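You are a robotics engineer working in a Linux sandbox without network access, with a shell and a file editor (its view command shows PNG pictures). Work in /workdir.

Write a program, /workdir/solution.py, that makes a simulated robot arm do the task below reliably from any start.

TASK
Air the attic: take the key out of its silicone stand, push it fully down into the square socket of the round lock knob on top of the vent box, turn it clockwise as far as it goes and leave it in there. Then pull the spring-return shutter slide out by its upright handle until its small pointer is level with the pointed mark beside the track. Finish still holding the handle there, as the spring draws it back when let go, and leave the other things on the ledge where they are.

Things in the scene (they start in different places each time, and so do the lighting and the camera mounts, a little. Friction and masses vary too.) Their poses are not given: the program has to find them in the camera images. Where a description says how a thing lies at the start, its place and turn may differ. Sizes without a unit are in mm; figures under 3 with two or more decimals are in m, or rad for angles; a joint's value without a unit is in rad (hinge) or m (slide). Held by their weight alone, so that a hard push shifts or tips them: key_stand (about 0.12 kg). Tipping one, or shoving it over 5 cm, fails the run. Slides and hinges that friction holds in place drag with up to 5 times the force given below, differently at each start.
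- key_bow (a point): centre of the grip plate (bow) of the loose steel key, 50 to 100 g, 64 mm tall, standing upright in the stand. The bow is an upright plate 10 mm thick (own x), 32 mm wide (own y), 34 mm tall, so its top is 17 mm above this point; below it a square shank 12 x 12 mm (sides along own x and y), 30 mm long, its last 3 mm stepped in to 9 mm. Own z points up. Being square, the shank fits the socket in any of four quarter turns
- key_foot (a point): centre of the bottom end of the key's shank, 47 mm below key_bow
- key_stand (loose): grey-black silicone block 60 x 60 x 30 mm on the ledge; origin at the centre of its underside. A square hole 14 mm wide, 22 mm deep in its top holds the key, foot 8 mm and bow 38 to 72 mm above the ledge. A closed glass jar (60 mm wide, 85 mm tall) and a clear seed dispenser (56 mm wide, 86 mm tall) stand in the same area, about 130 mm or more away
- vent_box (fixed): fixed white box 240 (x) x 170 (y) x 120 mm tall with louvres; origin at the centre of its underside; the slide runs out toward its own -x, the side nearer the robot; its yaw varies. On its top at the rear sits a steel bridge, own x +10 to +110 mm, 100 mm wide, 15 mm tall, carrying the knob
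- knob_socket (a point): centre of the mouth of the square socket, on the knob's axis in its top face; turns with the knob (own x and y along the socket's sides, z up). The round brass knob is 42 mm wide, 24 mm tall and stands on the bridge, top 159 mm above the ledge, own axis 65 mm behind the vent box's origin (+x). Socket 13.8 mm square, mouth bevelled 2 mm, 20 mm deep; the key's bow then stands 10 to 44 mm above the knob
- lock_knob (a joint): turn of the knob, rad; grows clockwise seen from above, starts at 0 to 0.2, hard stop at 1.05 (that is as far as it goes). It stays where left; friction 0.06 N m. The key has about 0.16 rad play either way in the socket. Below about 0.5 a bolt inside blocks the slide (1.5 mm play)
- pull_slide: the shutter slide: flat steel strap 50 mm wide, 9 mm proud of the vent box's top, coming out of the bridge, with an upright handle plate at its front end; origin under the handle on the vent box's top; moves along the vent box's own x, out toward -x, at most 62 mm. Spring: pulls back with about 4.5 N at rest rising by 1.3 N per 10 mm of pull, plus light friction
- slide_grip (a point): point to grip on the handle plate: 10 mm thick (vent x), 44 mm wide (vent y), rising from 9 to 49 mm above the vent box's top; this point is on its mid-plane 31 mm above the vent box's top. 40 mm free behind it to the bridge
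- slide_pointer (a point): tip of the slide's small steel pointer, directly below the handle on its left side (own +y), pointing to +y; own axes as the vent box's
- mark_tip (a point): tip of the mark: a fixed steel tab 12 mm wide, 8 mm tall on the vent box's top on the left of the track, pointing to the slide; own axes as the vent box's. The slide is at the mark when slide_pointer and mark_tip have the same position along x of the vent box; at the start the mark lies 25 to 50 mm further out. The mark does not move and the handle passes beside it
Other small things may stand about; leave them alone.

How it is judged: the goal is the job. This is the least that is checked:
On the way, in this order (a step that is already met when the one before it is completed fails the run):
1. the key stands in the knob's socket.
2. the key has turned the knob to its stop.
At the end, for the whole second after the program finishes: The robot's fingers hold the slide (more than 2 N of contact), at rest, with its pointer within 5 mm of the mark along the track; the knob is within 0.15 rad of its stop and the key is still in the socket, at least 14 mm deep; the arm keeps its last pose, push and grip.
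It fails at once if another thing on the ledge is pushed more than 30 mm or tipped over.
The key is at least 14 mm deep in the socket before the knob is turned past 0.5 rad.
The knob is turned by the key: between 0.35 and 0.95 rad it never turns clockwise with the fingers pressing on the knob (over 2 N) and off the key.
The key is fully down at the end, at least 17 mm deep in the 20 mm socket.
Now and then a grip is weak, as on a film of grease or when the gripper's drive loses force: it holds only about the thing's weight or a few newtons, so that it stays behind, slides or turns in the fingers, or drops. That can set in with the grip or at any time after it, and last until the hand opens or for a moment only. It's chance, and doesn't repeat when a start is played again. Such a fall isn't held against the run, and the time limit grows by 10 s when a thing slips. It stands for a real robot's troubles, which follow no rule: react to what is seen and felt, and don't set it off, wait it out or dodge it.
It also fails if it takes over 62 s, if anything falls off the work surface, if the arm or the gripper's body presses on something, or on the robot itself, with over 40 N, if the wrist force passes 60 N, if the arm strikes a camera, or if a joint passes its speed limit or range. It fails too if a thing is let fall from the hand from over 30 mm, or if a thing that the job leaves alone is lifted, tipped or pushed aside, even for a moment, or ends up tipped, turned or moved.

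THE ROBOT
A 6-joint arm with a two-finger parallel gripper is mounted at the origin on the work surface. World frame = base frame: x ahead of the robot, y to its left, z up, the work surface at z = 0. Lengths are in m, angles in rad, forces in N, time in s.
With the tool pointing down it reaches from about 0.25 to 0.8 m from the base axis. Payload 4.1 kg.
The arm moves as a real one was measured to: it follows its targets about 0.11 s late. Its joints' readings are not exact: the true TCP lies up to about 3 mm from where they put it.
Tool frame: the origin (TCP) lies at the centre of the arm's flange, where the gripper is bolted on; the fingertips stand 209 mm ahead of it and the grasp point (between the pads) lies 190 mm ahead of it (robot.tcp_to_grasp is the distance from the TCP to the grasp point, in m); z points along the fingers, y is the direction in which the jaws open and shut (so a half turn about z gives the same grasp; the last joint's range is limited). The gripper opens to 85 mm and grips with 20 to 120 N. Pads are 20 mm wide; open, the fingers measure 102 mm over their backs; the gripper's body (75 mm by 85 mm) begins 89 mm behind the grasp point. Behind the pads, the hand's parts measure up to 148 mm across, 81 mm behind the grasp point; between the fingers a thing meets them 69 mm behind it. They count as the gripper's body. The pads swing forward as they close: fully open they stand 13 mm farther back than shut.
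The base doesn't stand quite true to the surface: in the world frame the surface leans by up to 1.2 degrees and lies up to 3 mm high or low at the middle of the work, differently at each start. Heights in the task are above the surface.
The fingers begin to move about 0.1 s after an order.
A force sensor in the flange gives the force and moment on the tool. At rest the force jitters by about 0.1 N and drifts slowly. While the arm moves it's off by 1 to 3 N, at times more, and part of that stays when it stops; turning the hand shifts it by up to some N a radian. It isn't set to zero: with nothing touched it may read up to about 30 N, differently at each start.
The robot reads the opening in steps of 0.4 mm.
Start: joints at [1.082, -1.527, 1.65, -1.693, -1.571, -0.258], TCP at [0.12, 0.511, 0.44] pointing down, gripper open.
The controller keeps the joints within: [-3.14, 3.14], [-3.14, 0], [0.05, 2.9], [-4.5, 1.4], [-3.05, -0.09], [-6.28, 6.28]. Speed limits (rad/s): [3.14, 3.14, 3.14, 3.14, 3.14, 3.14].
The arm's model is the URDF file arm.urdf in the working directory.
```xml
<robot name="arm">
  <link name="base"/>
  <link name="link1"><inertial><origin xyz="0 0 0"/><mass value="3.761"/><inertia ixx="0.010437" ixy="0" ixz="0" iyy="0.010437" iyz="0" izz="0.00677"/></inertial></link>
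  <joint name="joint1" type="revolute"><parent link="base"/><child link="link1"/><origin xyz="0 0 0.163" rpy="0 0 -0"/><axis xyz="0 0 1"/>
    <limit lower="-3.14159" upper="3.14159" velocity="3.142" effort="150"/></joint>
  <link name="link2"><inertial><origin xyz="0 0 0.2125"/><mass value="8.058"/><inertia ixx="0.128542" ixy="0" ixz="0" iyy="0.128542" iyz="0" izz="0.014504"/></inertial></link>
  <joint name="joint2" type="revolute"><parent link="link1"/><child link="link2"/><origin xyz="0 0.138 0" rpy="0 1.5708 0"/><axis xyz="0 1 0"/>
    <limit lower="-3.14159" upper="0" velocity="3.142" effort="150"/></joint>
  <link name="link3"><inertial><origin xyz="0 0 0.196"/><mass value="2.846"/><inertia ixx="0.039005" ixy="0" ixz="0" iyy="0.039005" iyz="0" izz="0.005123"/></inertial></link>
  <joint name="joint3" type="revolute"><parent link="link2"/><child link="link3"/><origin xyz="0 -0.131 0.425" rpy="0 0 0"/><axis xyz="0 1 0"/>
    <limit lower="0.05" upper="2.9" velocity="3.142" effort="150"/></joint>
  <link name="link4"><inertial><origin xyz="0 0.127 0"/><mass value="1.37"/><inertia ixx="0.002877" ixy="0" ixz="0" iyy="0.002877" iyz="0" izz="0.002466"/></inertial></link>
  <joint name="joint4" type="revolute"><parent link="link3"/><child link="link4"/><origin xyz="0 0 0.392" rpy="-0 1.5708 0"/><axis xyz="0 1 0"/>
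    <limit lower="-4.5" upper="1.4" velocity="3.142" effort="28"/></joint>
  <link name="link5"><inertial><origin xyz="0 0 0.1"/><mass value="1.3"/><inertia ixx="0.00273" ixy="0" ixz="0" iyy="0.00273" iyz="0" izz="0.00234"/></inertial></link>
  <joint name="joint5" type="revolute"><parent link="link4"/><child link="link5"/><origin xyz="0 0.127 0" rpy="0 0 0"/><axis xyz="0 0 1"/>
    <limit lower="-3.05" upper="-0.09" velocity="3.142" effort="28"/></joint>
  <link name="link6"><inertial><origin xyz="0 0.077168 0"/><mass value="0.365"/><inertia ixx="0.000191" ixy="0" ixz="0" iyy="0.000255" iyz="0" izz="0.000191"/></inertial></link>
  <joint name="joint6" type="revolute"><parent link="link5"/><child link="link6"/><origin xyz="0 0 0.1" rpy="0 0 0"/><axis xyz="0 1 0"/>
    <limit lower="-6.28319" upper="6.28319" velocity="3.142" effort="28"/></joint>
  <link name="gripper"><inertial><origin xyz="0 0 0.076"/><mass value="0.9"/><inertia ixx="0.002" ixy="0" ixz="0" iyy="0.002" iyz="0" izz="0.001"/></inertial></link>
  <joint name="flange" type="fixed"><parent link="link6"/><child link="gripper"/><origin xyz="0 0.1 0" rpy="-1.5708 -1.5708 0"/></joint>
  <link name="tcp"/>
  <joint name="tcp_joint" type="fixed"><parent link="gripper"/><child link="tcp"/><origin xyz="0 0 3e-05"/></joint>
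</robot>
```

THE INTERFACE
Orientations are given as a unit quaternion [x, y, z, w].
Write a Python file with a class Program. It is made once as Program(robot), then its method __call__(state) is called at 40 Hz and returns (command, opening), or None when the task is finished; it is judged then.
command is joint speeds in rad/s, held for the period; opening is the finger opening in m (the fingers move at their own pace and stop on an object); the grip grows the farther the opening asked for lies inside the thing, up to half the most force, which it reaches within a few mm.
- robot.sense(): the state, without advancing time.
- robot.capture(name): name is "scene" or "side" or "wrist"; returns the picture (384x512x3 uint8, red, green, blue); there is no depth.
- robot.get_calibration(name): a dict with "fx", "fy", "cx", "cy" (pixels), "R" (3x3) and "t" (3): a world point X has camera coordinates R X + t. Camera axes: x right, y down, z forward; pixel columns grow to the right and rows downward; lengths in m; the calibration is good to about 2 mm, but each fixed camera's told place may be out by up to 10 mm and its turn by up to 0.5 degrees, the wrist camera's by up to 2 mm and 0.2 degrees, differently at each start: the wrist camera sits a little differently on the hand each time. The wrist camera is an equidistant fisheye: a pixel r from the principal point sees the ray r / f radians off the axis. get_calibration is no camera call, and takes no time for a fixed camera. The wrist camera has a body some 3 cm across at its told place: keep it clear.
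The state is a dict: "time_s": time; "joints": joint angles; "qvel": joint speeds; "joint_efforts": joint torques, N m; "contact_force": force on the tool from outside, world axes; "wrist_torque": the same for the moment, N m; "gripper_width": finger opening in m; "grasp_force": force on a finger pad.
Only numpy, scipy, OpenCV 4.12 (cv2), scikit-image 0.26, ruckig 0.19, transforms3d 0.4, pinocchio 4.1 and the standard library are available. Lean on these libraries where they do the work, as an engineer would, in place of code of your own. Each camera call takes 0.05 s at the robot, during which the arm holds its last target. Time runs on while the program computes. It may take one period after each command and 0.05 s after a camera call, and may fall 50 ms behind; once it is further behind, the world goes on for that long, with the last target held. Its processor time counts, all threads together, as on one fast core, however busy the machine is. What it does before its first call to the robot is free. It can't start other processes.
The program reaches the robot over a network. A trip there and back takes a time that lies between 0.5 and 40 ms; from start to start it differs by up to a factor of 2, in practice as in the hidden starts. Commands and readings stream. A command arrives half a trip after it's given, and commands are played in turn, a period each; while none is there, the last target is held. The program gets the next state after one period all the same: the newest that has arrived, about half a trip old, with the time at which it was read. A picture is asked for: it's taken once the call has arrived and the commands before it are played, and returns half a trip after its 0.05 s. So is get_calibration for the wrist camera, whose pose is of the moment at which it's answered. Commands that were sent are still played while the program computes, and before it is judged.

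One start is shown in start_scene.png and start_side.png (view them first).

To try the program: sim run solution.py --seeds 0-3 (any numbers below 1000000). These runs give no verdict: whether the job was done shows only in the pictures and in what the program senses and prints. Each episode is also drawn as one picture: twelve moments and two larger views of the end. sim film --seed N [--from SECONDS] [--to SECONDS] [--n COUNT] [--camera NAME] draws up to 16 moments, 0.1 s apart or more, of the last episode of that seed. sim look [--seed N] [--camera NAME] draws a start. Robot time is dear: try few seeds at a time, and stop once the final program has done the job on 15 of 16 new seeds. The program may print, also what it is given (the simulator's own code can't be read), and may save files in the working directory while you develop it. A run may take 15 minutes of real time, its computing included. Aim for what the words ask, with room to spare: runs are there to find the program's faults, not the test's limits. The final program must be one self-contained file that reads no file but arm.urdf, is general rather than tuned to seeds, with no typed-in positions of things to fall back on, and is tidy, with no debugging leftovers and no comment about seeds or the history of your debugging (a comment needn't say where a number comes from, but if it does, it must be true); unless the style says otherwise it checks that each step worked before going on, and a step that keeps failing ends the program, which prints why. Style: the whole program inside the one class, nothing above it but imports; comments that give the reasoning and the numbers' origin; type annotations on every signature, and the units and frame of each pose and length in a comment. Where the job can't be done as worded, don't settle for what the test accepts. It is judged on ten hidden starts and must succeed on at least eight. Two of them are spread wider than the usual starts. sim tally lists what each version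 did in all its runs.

View /workdir/start_scene.png

View /workdir/start_side.png

```bash
cd /workdir; ls -la; sim --help; sim run --help; sim look --help; sim film --help; nproc; python3 --version
```

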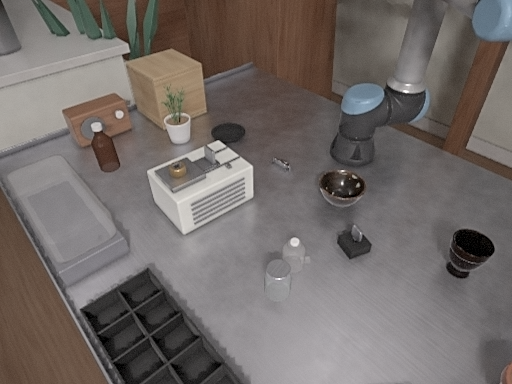

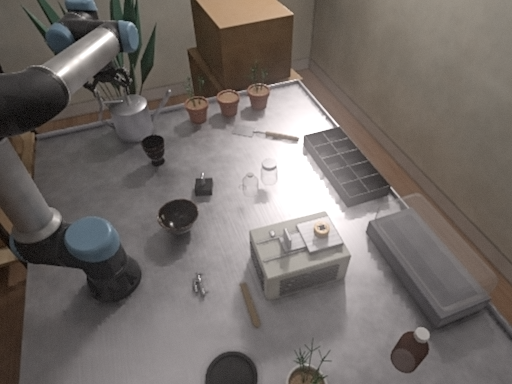

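```text
total 544
drwxr-xr-x  3 agent agent   4096 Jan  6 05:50 .
drwxr-xr-x 23 root  root    4096 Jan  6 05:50 ..
-rw-r--r--  1 agent agent   2852 Jan  1  1970 arm.urdf
drwxr-xr-x  2 agent agent   4096 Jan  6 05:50 pics
-rw-r--r--  1 agent agent 275339 Jan  1  1970 start_scene.png
-rw-r--r--  1 agent agent 258140 Jan  1  1970 start_side.png
usage: sim [-h] {run,look,film,tally} ...

positional arguments:
  {run,look,film,tally}

options:
  -h, --help            show this help message and exit
usage: sim run [-h] [--seeds SEEDS] [--film] program

positional arguments:
  program

options:
  -h, --help     show this help message and exit
  --seeds SEEDS
  --film
usage: sim look [-h] [--seed SEED] [--camera CAMERA]

options:
  -h, --help       show this help message and exit
  --seed SEED
  --camera CAMERA
usage: sim film [-h] [--seed SEED] [--from START] [--to STOP] [--n N]
                [--camera CAMERA]

options:
  -h, --help       show this help message and exit
  --seed SEED
  --from START
  --to STOP
  --n N
  --camera CAMERA
4
Python 3.13.15
```

```bash
cd /workdir; sim look --seed 1; sim look --seed 2 --camera wrist; sim look --seed 3 --camera side; ls pics; sim tally; python3 -c "import matplotlib; print('mpl')"; pip list 2>/dev/null
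```

```text
picture: /workdir/pics/look_1.png
picture: /workdir/pics/look_2.png
picture: /workdir/pics/look_3.png
look_1.png
look_2.png
look_3.png
no runs yet
Traceback (most recent call last):
  File "<string>", line 1, in <module>
    import matplotlib; print('mpl')
    ^^^^^^^^^^^^^^^^^
ModuleNotFoundError: No module named 'matplotlib'
```

View /workdir/pics/look_1.png

View /workdir/pics/look_2.png

View /workdir/pics/look_3.png

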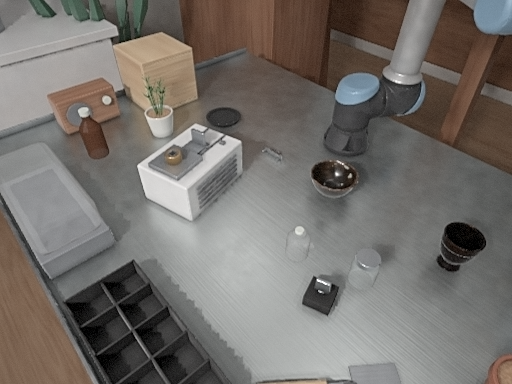

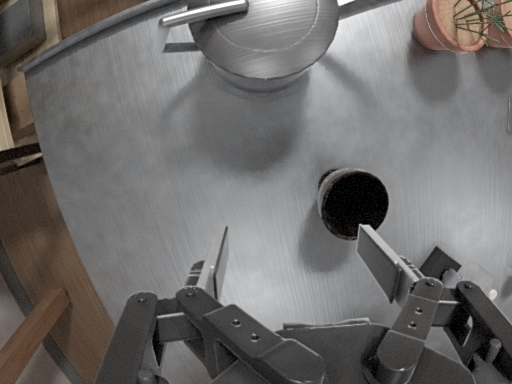

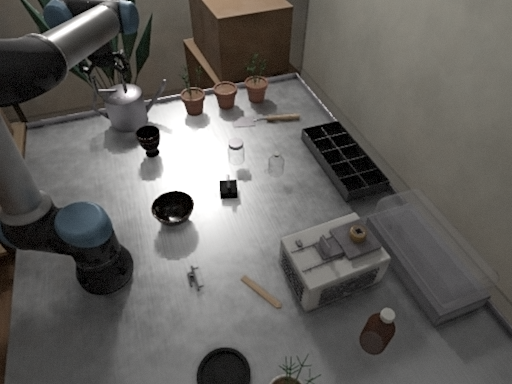

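```bash
cd /workdir; mkdir -p dev data; cat > dev/probe0.py <<'E'
import numpy as np, cv2, pickle, time
import pinocchio as pin
class Program:
    def __init__(s, robot):
        s.r=robot
        np.set_printoptions(precision=4,suppress=True)
        print([a for a in dir(robot) if not a.startswith('_')], robot.tcp_to_grasp)
        st=robot.sense(); print(st)
        m=pin.buildModelFromUrdf('arm.urdf'); d=m.createData()
        pin.framesForwardKinematics(m,d,np.array(st['joints']))
        T=d.oMf[m.getFrameId('tcp')].homogeneous; print(T)
        out={}
        for n in ['scene','side','wrist']:
            c=robot.get_calibration(n); print(n,c)
            R=np.array(c['R']);t=np.array(c['t']); print('pos',-R.T@t)
            out[n]=(c,robot.capture(n)); print(robot.sense()['time_s'])
        C=np.eye(4);C[:3,:3]=R.T;C[:3,3]=-R.T@t
        print(np.linalg.inv(T)@C)
        pickle.dump(out,open('data/probe0.pkl','wb'))
    def __call__(s,state):
        return None
E
sim run dev/probe0.py --seeds 0
```

```text
seed 0: ran (1.47 s)
  peaks (forces smoothed over 0.04 s; joint_speed as a share of its limit): {'wrist_N': 0.02, 'joint_speed': 0.0}
  printed:
    ['MotionError', 'capture', 'get_calibration', 'sense', 'tcp_to_grasp'] 0.1897
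    {'time_s': 0.0, 'joints': array([ 1.0819, -1.5271,  1.6496, -1.6932, -1.5708, -0.2581]), 'qvel': array([ 0.0007, -0.0002, -0.0017,  0.0003, -0.0011, -0.    ]), 'joint_efforts': array([  0.0205, -25.2369, -22.9339,  -2.526 ,  -0.0165,   0.0066]), 'contact_force': array([  6.9816,  12.8853, -21.5488]), 'wrist_torque': array([ 0.3331, -0.4167, -0.1397]), 'grasp_force': 0.0, 'gripper_width': 0.085306}
    [[ 0.2287  0.9735 -0.      0.1201]
     [ 0.9735 -0.2287 -0.0001  0.5111]
     [-0.0001 -0.     -1.      0.4396]
     [ 0.      0.      0.      1.    ]]
    scene {'fx': 358.9479544111046, 'fy': 358.9479544111046, 'cx': 255.71078126692828, 'cy': 194.97226727700178, 'R': array([[-0.7677,  0.6405,  0.0187],
           [ 0.4434,  0.552 , -0.7062],
           [-0.4626, -0.5339, -0.7078]]), 't': array([ 0.315 , -0.1626,  1.236 ])}
    pos [0.8857 0.5478 0.7542]
    0.0583
    side {'fx': 374.47956688227663, 'fy': 374.47956688227663, 'cx': 256.01982695916416, 'cy': 188.95772829350184, 'R': array([[ 0.9451, -0.3267, -0.0023],
           [-0.2354, -0.6762, -0.6981],
           [ 0.2266,  0.6603, -0.716 ]]), 't': array([-0.4382,  0.2269,  1.0783])}
    pos [ 0.2233 -0.7018  0.9294]
    0.1083
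    wrist {'fx': 297.3186396354542, 'fy': 297.3186396354542, 'cx': 256.23189344127695, 'cy': 192.19557797319658, 'R': array([[ 0.9733, -0.2297,  0.0002],
           [-0.2222, -0.9412,  0.2546],
           [-0.0583, -0.2478, -0.9671]]), 't': array([0.0243, 0.4747, 0.5582])}
    pos [0.1144 0.5907 0.4189]
    0.1667
    [[-0.001  -0.9671 -0.2545  0.0762]
     [ 1.     -0.001  -0.     -0.0238]
     [-0.0002 -0.2545  0.9671  0.0207]
     [ 0.      0.      0.      1.    ]]
1 run
```

```bash
cd /workdir; cat > dev/t0.py <<'E'
import numpy as np, cv2, pickle
o=pickle.load(open('data/probe0.pkl','rb'))
def back(n,u,v,z):
    c=o[n][0];R=c['R'];t=c['t'];p=-R.T@t
    d=R.T@np.array([(u-c['cx'])/c['fx'],(v-c['cy'])/c['fy'],1]);return (p+d*(z-p[2])/d[2]).round(3)
print('knob',back('scene',177,167,.159),back('side',321,229,.159))
print('key',back('scene',356,232,.06),back('side',203,177,.06))
print('bowl',back('scene',342,185,.05),'goblet',back('scene',470,245,.1),'jar',back('scene',279,268,.085),'plant',back('scene',178,120,.08), 'bottle',back('scene',97,127,.13),'tray',back('scene',148,268,.05),back('scene',128,240,.05))
a=cv2.resize(o['scene'][1][120:300,130:390],None,fx=4,fy=4,interpolation=cv2.INTER_CUBIC)
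b=cv2.resize(o['side'][1][140:320,140:400],None,fx=4,fy=4,interpolation=cv2.INTER_CUBIC)
cv2.imwrite('pics/t.png',np.vstack([a,b])[...,::-1])
E
python3 dev/t0.py
```

View /workdir/pics/t.png

```text
knob [ 0.588 -0.102  0.159] [ 0.579 -0.184  0.159]
key [0.321 0.281 0.06 ] [0.349 0.211 0.06 ]
bowl [0.206 0.141 0.05 ] goblet [0.179 0.486 0.1  ] jar [0.553 0.249 0.085] plant [ 0.421 -0.393  0.08 ] bottle [ 0.664 -0.44   0.13 ] tray [0.769 0.044 0.05 ] [ 0.768 -0.059  0.05 ]
```

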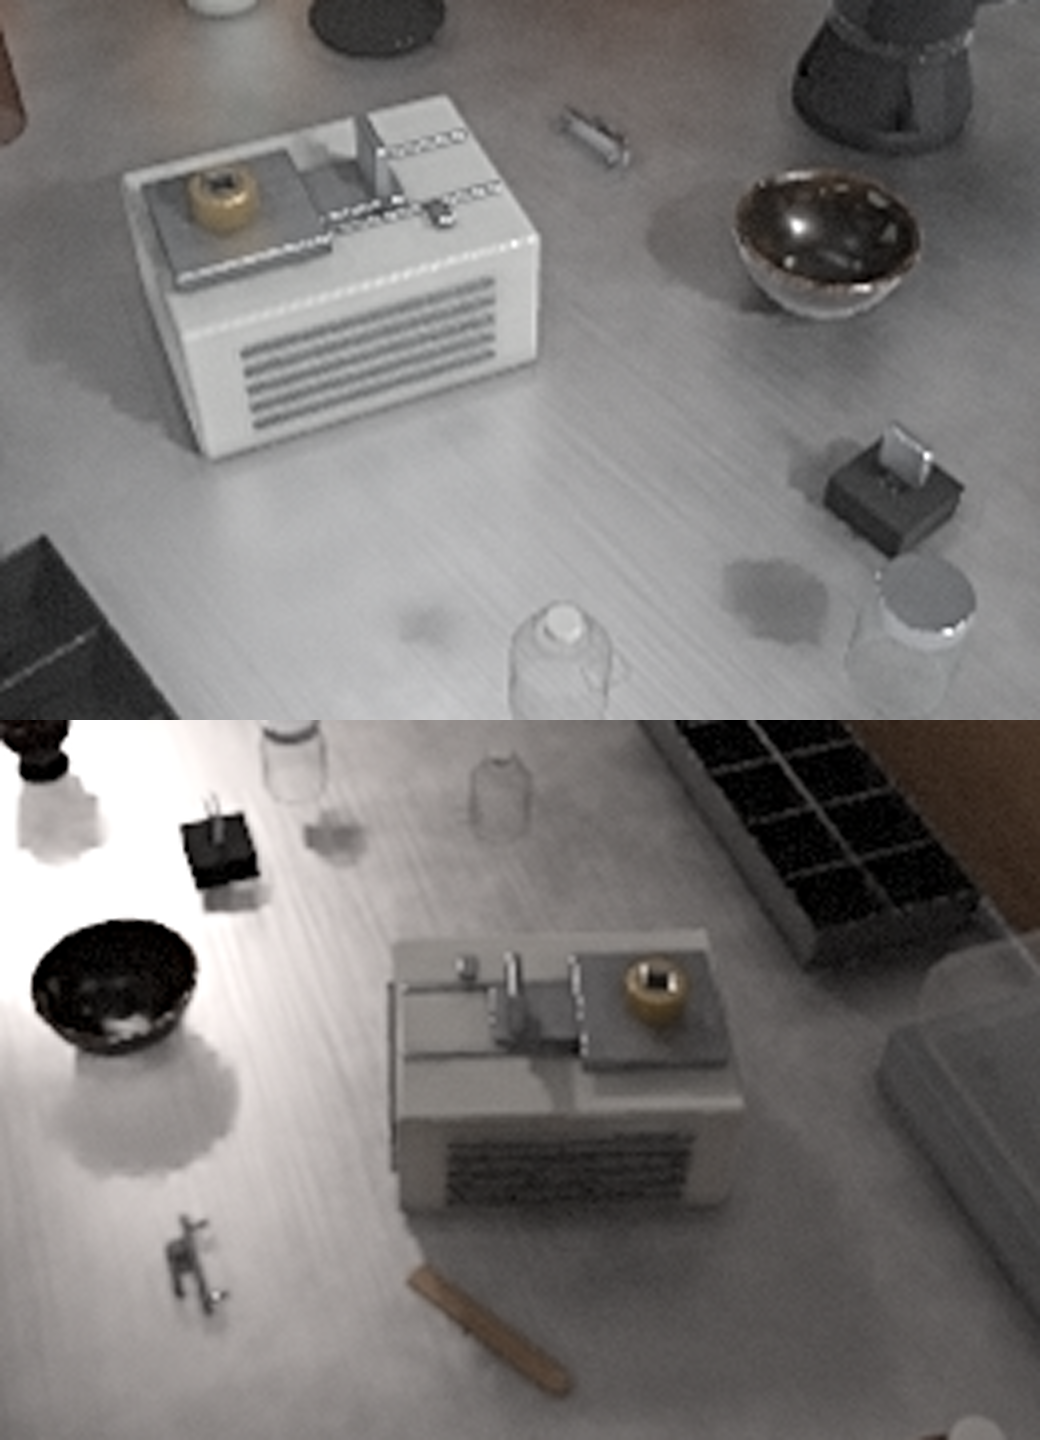

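```bash
cd /workdir; cat > dev/base.py <<'E'
import numpy as np, cv2, pickle, time, os
import pinocchio as pin
class Base:
    DT=0.025
    def __init__(s, robot):
        s.r=robot
        np.set_printoptions(precision=4,suppress=True,linewidth=160)
        s.m=pin.buildModelFromUrdf('arm.urdf'); s.d=s.m.createData(); s.f=s.m.getFrameId('tcp')
        s.st=robot.sense(); s.q=np.array(s.st['joints']); s.open=0.085; s.shots=[]; s.log=[]
        s.g=s.run()
    def fk(s,q):
        pin.framesForwardKinematics(s.m,s.d,np.array(q)); return s.d.oMf[s.f].homogeneous.copy()
    def ik(s,T,q):
        q=q.copy()
        for _ in range(20):
            C=s.fk(q); e=np.r_[T[:3,3]-C[:3,3],pin.log3(T[:3,:3]@C[:3,:3].T)]
            if np.abs(e).max()<1e-6: break
            J=pin.computeFrameJacobian(s.m,s.d,q,s.f,pin.LOCAL_WORLD_ALIGNED); q+=np.linalg.solve(J,e)
        return q
    def pose(s,x,y,z,a):
        T=np.eye(4); c,n=np.cos(a),np.sin(a); T[:3,:3]=[[c,n,0],[n,-c,0],[0,0,-1]]; T[:3,3]=x,y,z; return T
    def step(s,q):
        v=(q-s.q)/s.DT; s.q=q; yield v
    def move(s,T,dur):
        A=s.fk(s.q); w=pin.log3(T[:3,:3]@A[:3,:3].T); n=int(dur/s.DT)
        for i in range(1,n+1):
            u=i/n; u=u**3*(10-15*u+6*u*u); P=np.eye(4); P[:3,:3]=pin.exp3(w*u)@A[:3,:3]; P[:3,3]=A[:3,3]*(1-u)+T[:3,3]*u
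            yield from s.step(s.ik(P,s.q))
    def wait(s,t):
        for i in range(int(t/s.DT)): yield np.zeros(6)
    def shot(s,n):
        im=s.r.capture(n); c=s.r.get_calibration(n); st=s.r.sense()
        s.shots.append(dict(name=n,im=im,c=c,q=st['joints'],T=s.fk(st['joints']),t=st['time_s'])); return s.shots[-1]
    def __call__(s,st):
        s.st=st; s.log.append((dict(st),s.q.copy()))
        try: v=next(s.g)
        except StopIteration:
            k=len(os.listdir('data')); fn='data/%s_%03d.pkl'%(s.TAG,k); pickle.dump((s.shots,s.log),open(fn,'wb')); print(fn); return None
        return v,s.open
E
cat dev/base.py > dev/probe1.py; cat >> dev/probe1.py <<'E'
class Program(Base):
    TAG='p1'
    def run(s):
        s.shot('scene'); s.shot('side')
        for p,d in [((.42,.2,.52,1.57),1.5),((.42,.2,.36,1.57),1.),((.52,-.15,.55,1.57),1.5),((.52,-.15,.42,1.57),1.)]:
            yield from s.move(s.pose(*p),d); yield from s.wait(.4)
            h=s.shot('wrist'); R=h['c']['R'];t=h['c']['t'];C=np.eye(4);C[:3,:3]=R.T;C[:3,3]=-R.T@t
            print((np.linalg.inv(h['T'])@C)[:3].ravel(), s.q-h['q'], s.st['contact_force'])
E
sim run dev/probe1.py --seeds 0-3
```

```text
seed 0: ran (8.27 s)
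  peaks (forces smoothed over 0.04 s; joint_speed as a share of its limit): {'wrist_N': 1.38, 'joint_speed': 0.48}
  printed:
    [-0.001  -0.9671 -0.2545  0.0762  1.     -0.001  -0.     -0.0238 -0.0002 -0.2545  0.9671  0.0207] [-0. -0. -0.  0. -0. -0.] [  5.2539  13.9253 -22.4729]
    [-0.001  -0.9671 -0.2545  0.0762  1.     -0.001  -0.     -0.0238 -0.0002 -0.2545  0.9671  0.0207] [-0.  0. -0. -0.  0. -0.] [  4.9813  12.8095 -21.265 ]
    [-0.001  -0.9671 -0.2545  0.0762  1.     -0.001  -0.     -0.0238 -0.0002 -0.2545  0.9671  0.0207] [-0.  0. -0.  0. -0. -0.] [  4.066   13.2624 -21.5331]
    [-0.001  -0.9671 -0.2545  0.0762  1.     -0.001  -0.     -0.0238 -0.0002 -0.2545  0.9671  0.0207] [-0.  0.  0. -0.  0. -0.] [  4.4616  13.9461 -21.6966]
    data/p1_003.pkl
seed 1: ran (8.29 s)
  peaks (forces smoothed over 0.04 s; joint_speed as a share of its limit): {'wrist_N': 1.39, 'joint_speed': 0.48}
  printed:
    [-0.001  -0.9671 -0.2545  0.0762  1.     -0.001  -0.     -0.0238 -0.0002 -0.2545  0.9671  0.0207] [ 0. -0.  0.  0.  0.  0.] [  2.2641 -11.1868  -5.4703]
    [-0.001  -0.9671 -0.2545  0.0762  1.     -0.001  -0.     -0.0238 -0.0002 -0.2545  0.9671  0.0207] [-0. -0. -0. -0.  0.  0.] [  3.0377 -11.0863  -5.1164]
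    [-0.001  -0.9671 -0.2545  0.0762  1.     -0.001  -0.     -0.0238 -0.0002 -0.2545  0.9671  0.0207] [-0.  0.  0. -0. -0. -0.] [  2.8664 -10.4488  -5.0494]
    [-0.001  -0.9671 -0.2545  0.0762  1.     -0.001  -0.     -0.0238 -0.0002 -0.2545  0.9671  0.0207] [-0.  0. -0. -0.  0. -0.] [  3.3738 -10.8527  -4.8815]
    data/p1_004.pkl
seed 2: ran (8.27 s)
  peaks (forces smoothed over 0.04 s; joint_speed as a share of its limit): {'wrist_N': 1.38, 'joint_speed': 0.48}
  printed:
    [-0.001  -0.9671 -0.2545  0.0762  1.     -0.001  -0.     -0.0238 -0.0002 -0.2545  0.9671  0.0207] [ 0. -0. -0.  0.  0.  0.] [ -1.2903  -4.3454 -19.4622]
    [-0.001  -0.9671 -0.2545  0.0762  1.     -0.001  -0.     -0.0238 -0.0002 -0.2545  0.9671  0.0207] [ 0. -0.  0. -0. -0. -0.] [  0.2413  -4.7684 -17.6561]
    [-0.001  -0.9671 -0.2545  0.0762  1.     -0.001  -0.     -0.0238 -0.0002 -0.2545  0.9671  0.0207] [-0.  0. -0. -0. -0.  0.] [ -0.608   -4.199  -18.3325]
    [-0.001  -0.9671 -0.2545  0.0762  1.     -0.001  -0.     -0.0238 -0.0002 -0.2545  0.9671  0.0207] [-0. -0. -0. -0.  0. -0.] [ -0.2901  -4.2423 -18.4132]
    data/p1_001.pkl
seed 3: ran (8.27 s)
  peaks (forces smoothed over 0.04 s; joint_speed as a share of its limit): {'wrist_N': 1.38, 'joint_speed': 0.48}
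  printed:
    [-0.001  -0.9671 -0.2545  0.0762  1.     -0.001  -0.     -0.0238 -0.0002 -0.2545  0.9671  0.0207] [ 0. -0. -0.  0.  0.  0.] [ 5.1732  0.1367 -0.1026]
    [-0.001  -0.9671 -0.2545  0.0762  1.     -0.001  -0.     -0.0238 -0.0002 -0.2545  0.9671  0.0207] [ 0. -0.  0. -0.  0.  0.] [ 6.0075 -0.2876  0.4438]
    [-0.001  -0.9671 -0.2545  0.0762  1.     -0.001  -0.     -0.0238 -0.0002 -0.2545  0.9671  0.0207] [ 0.  0.  0. -0.  0.  0.] [ 6.0783  0.8029 -0.2576]
    [-0.001  -0.9671 -0.2545  0.0762  1.     -0.001  -0.     -0.0238 -0.0002 -0.2545  0.9671  0.0207] [ 0.  0.  0. -0.  0. -0.] [5.7202 0.4768 1.5833]
    data/p1_002.pkl
seed 0 drawn, picture: /workdir/pics/film_5_0.png
seed 1 drawn, picture: /workdir/pics/film_5_1.png
seed 2 drawn, picture: /workdir/pics/film_5_2.png
seed 3 drawn, picture: /workdir/pics/film_5_3.png
4 run
```

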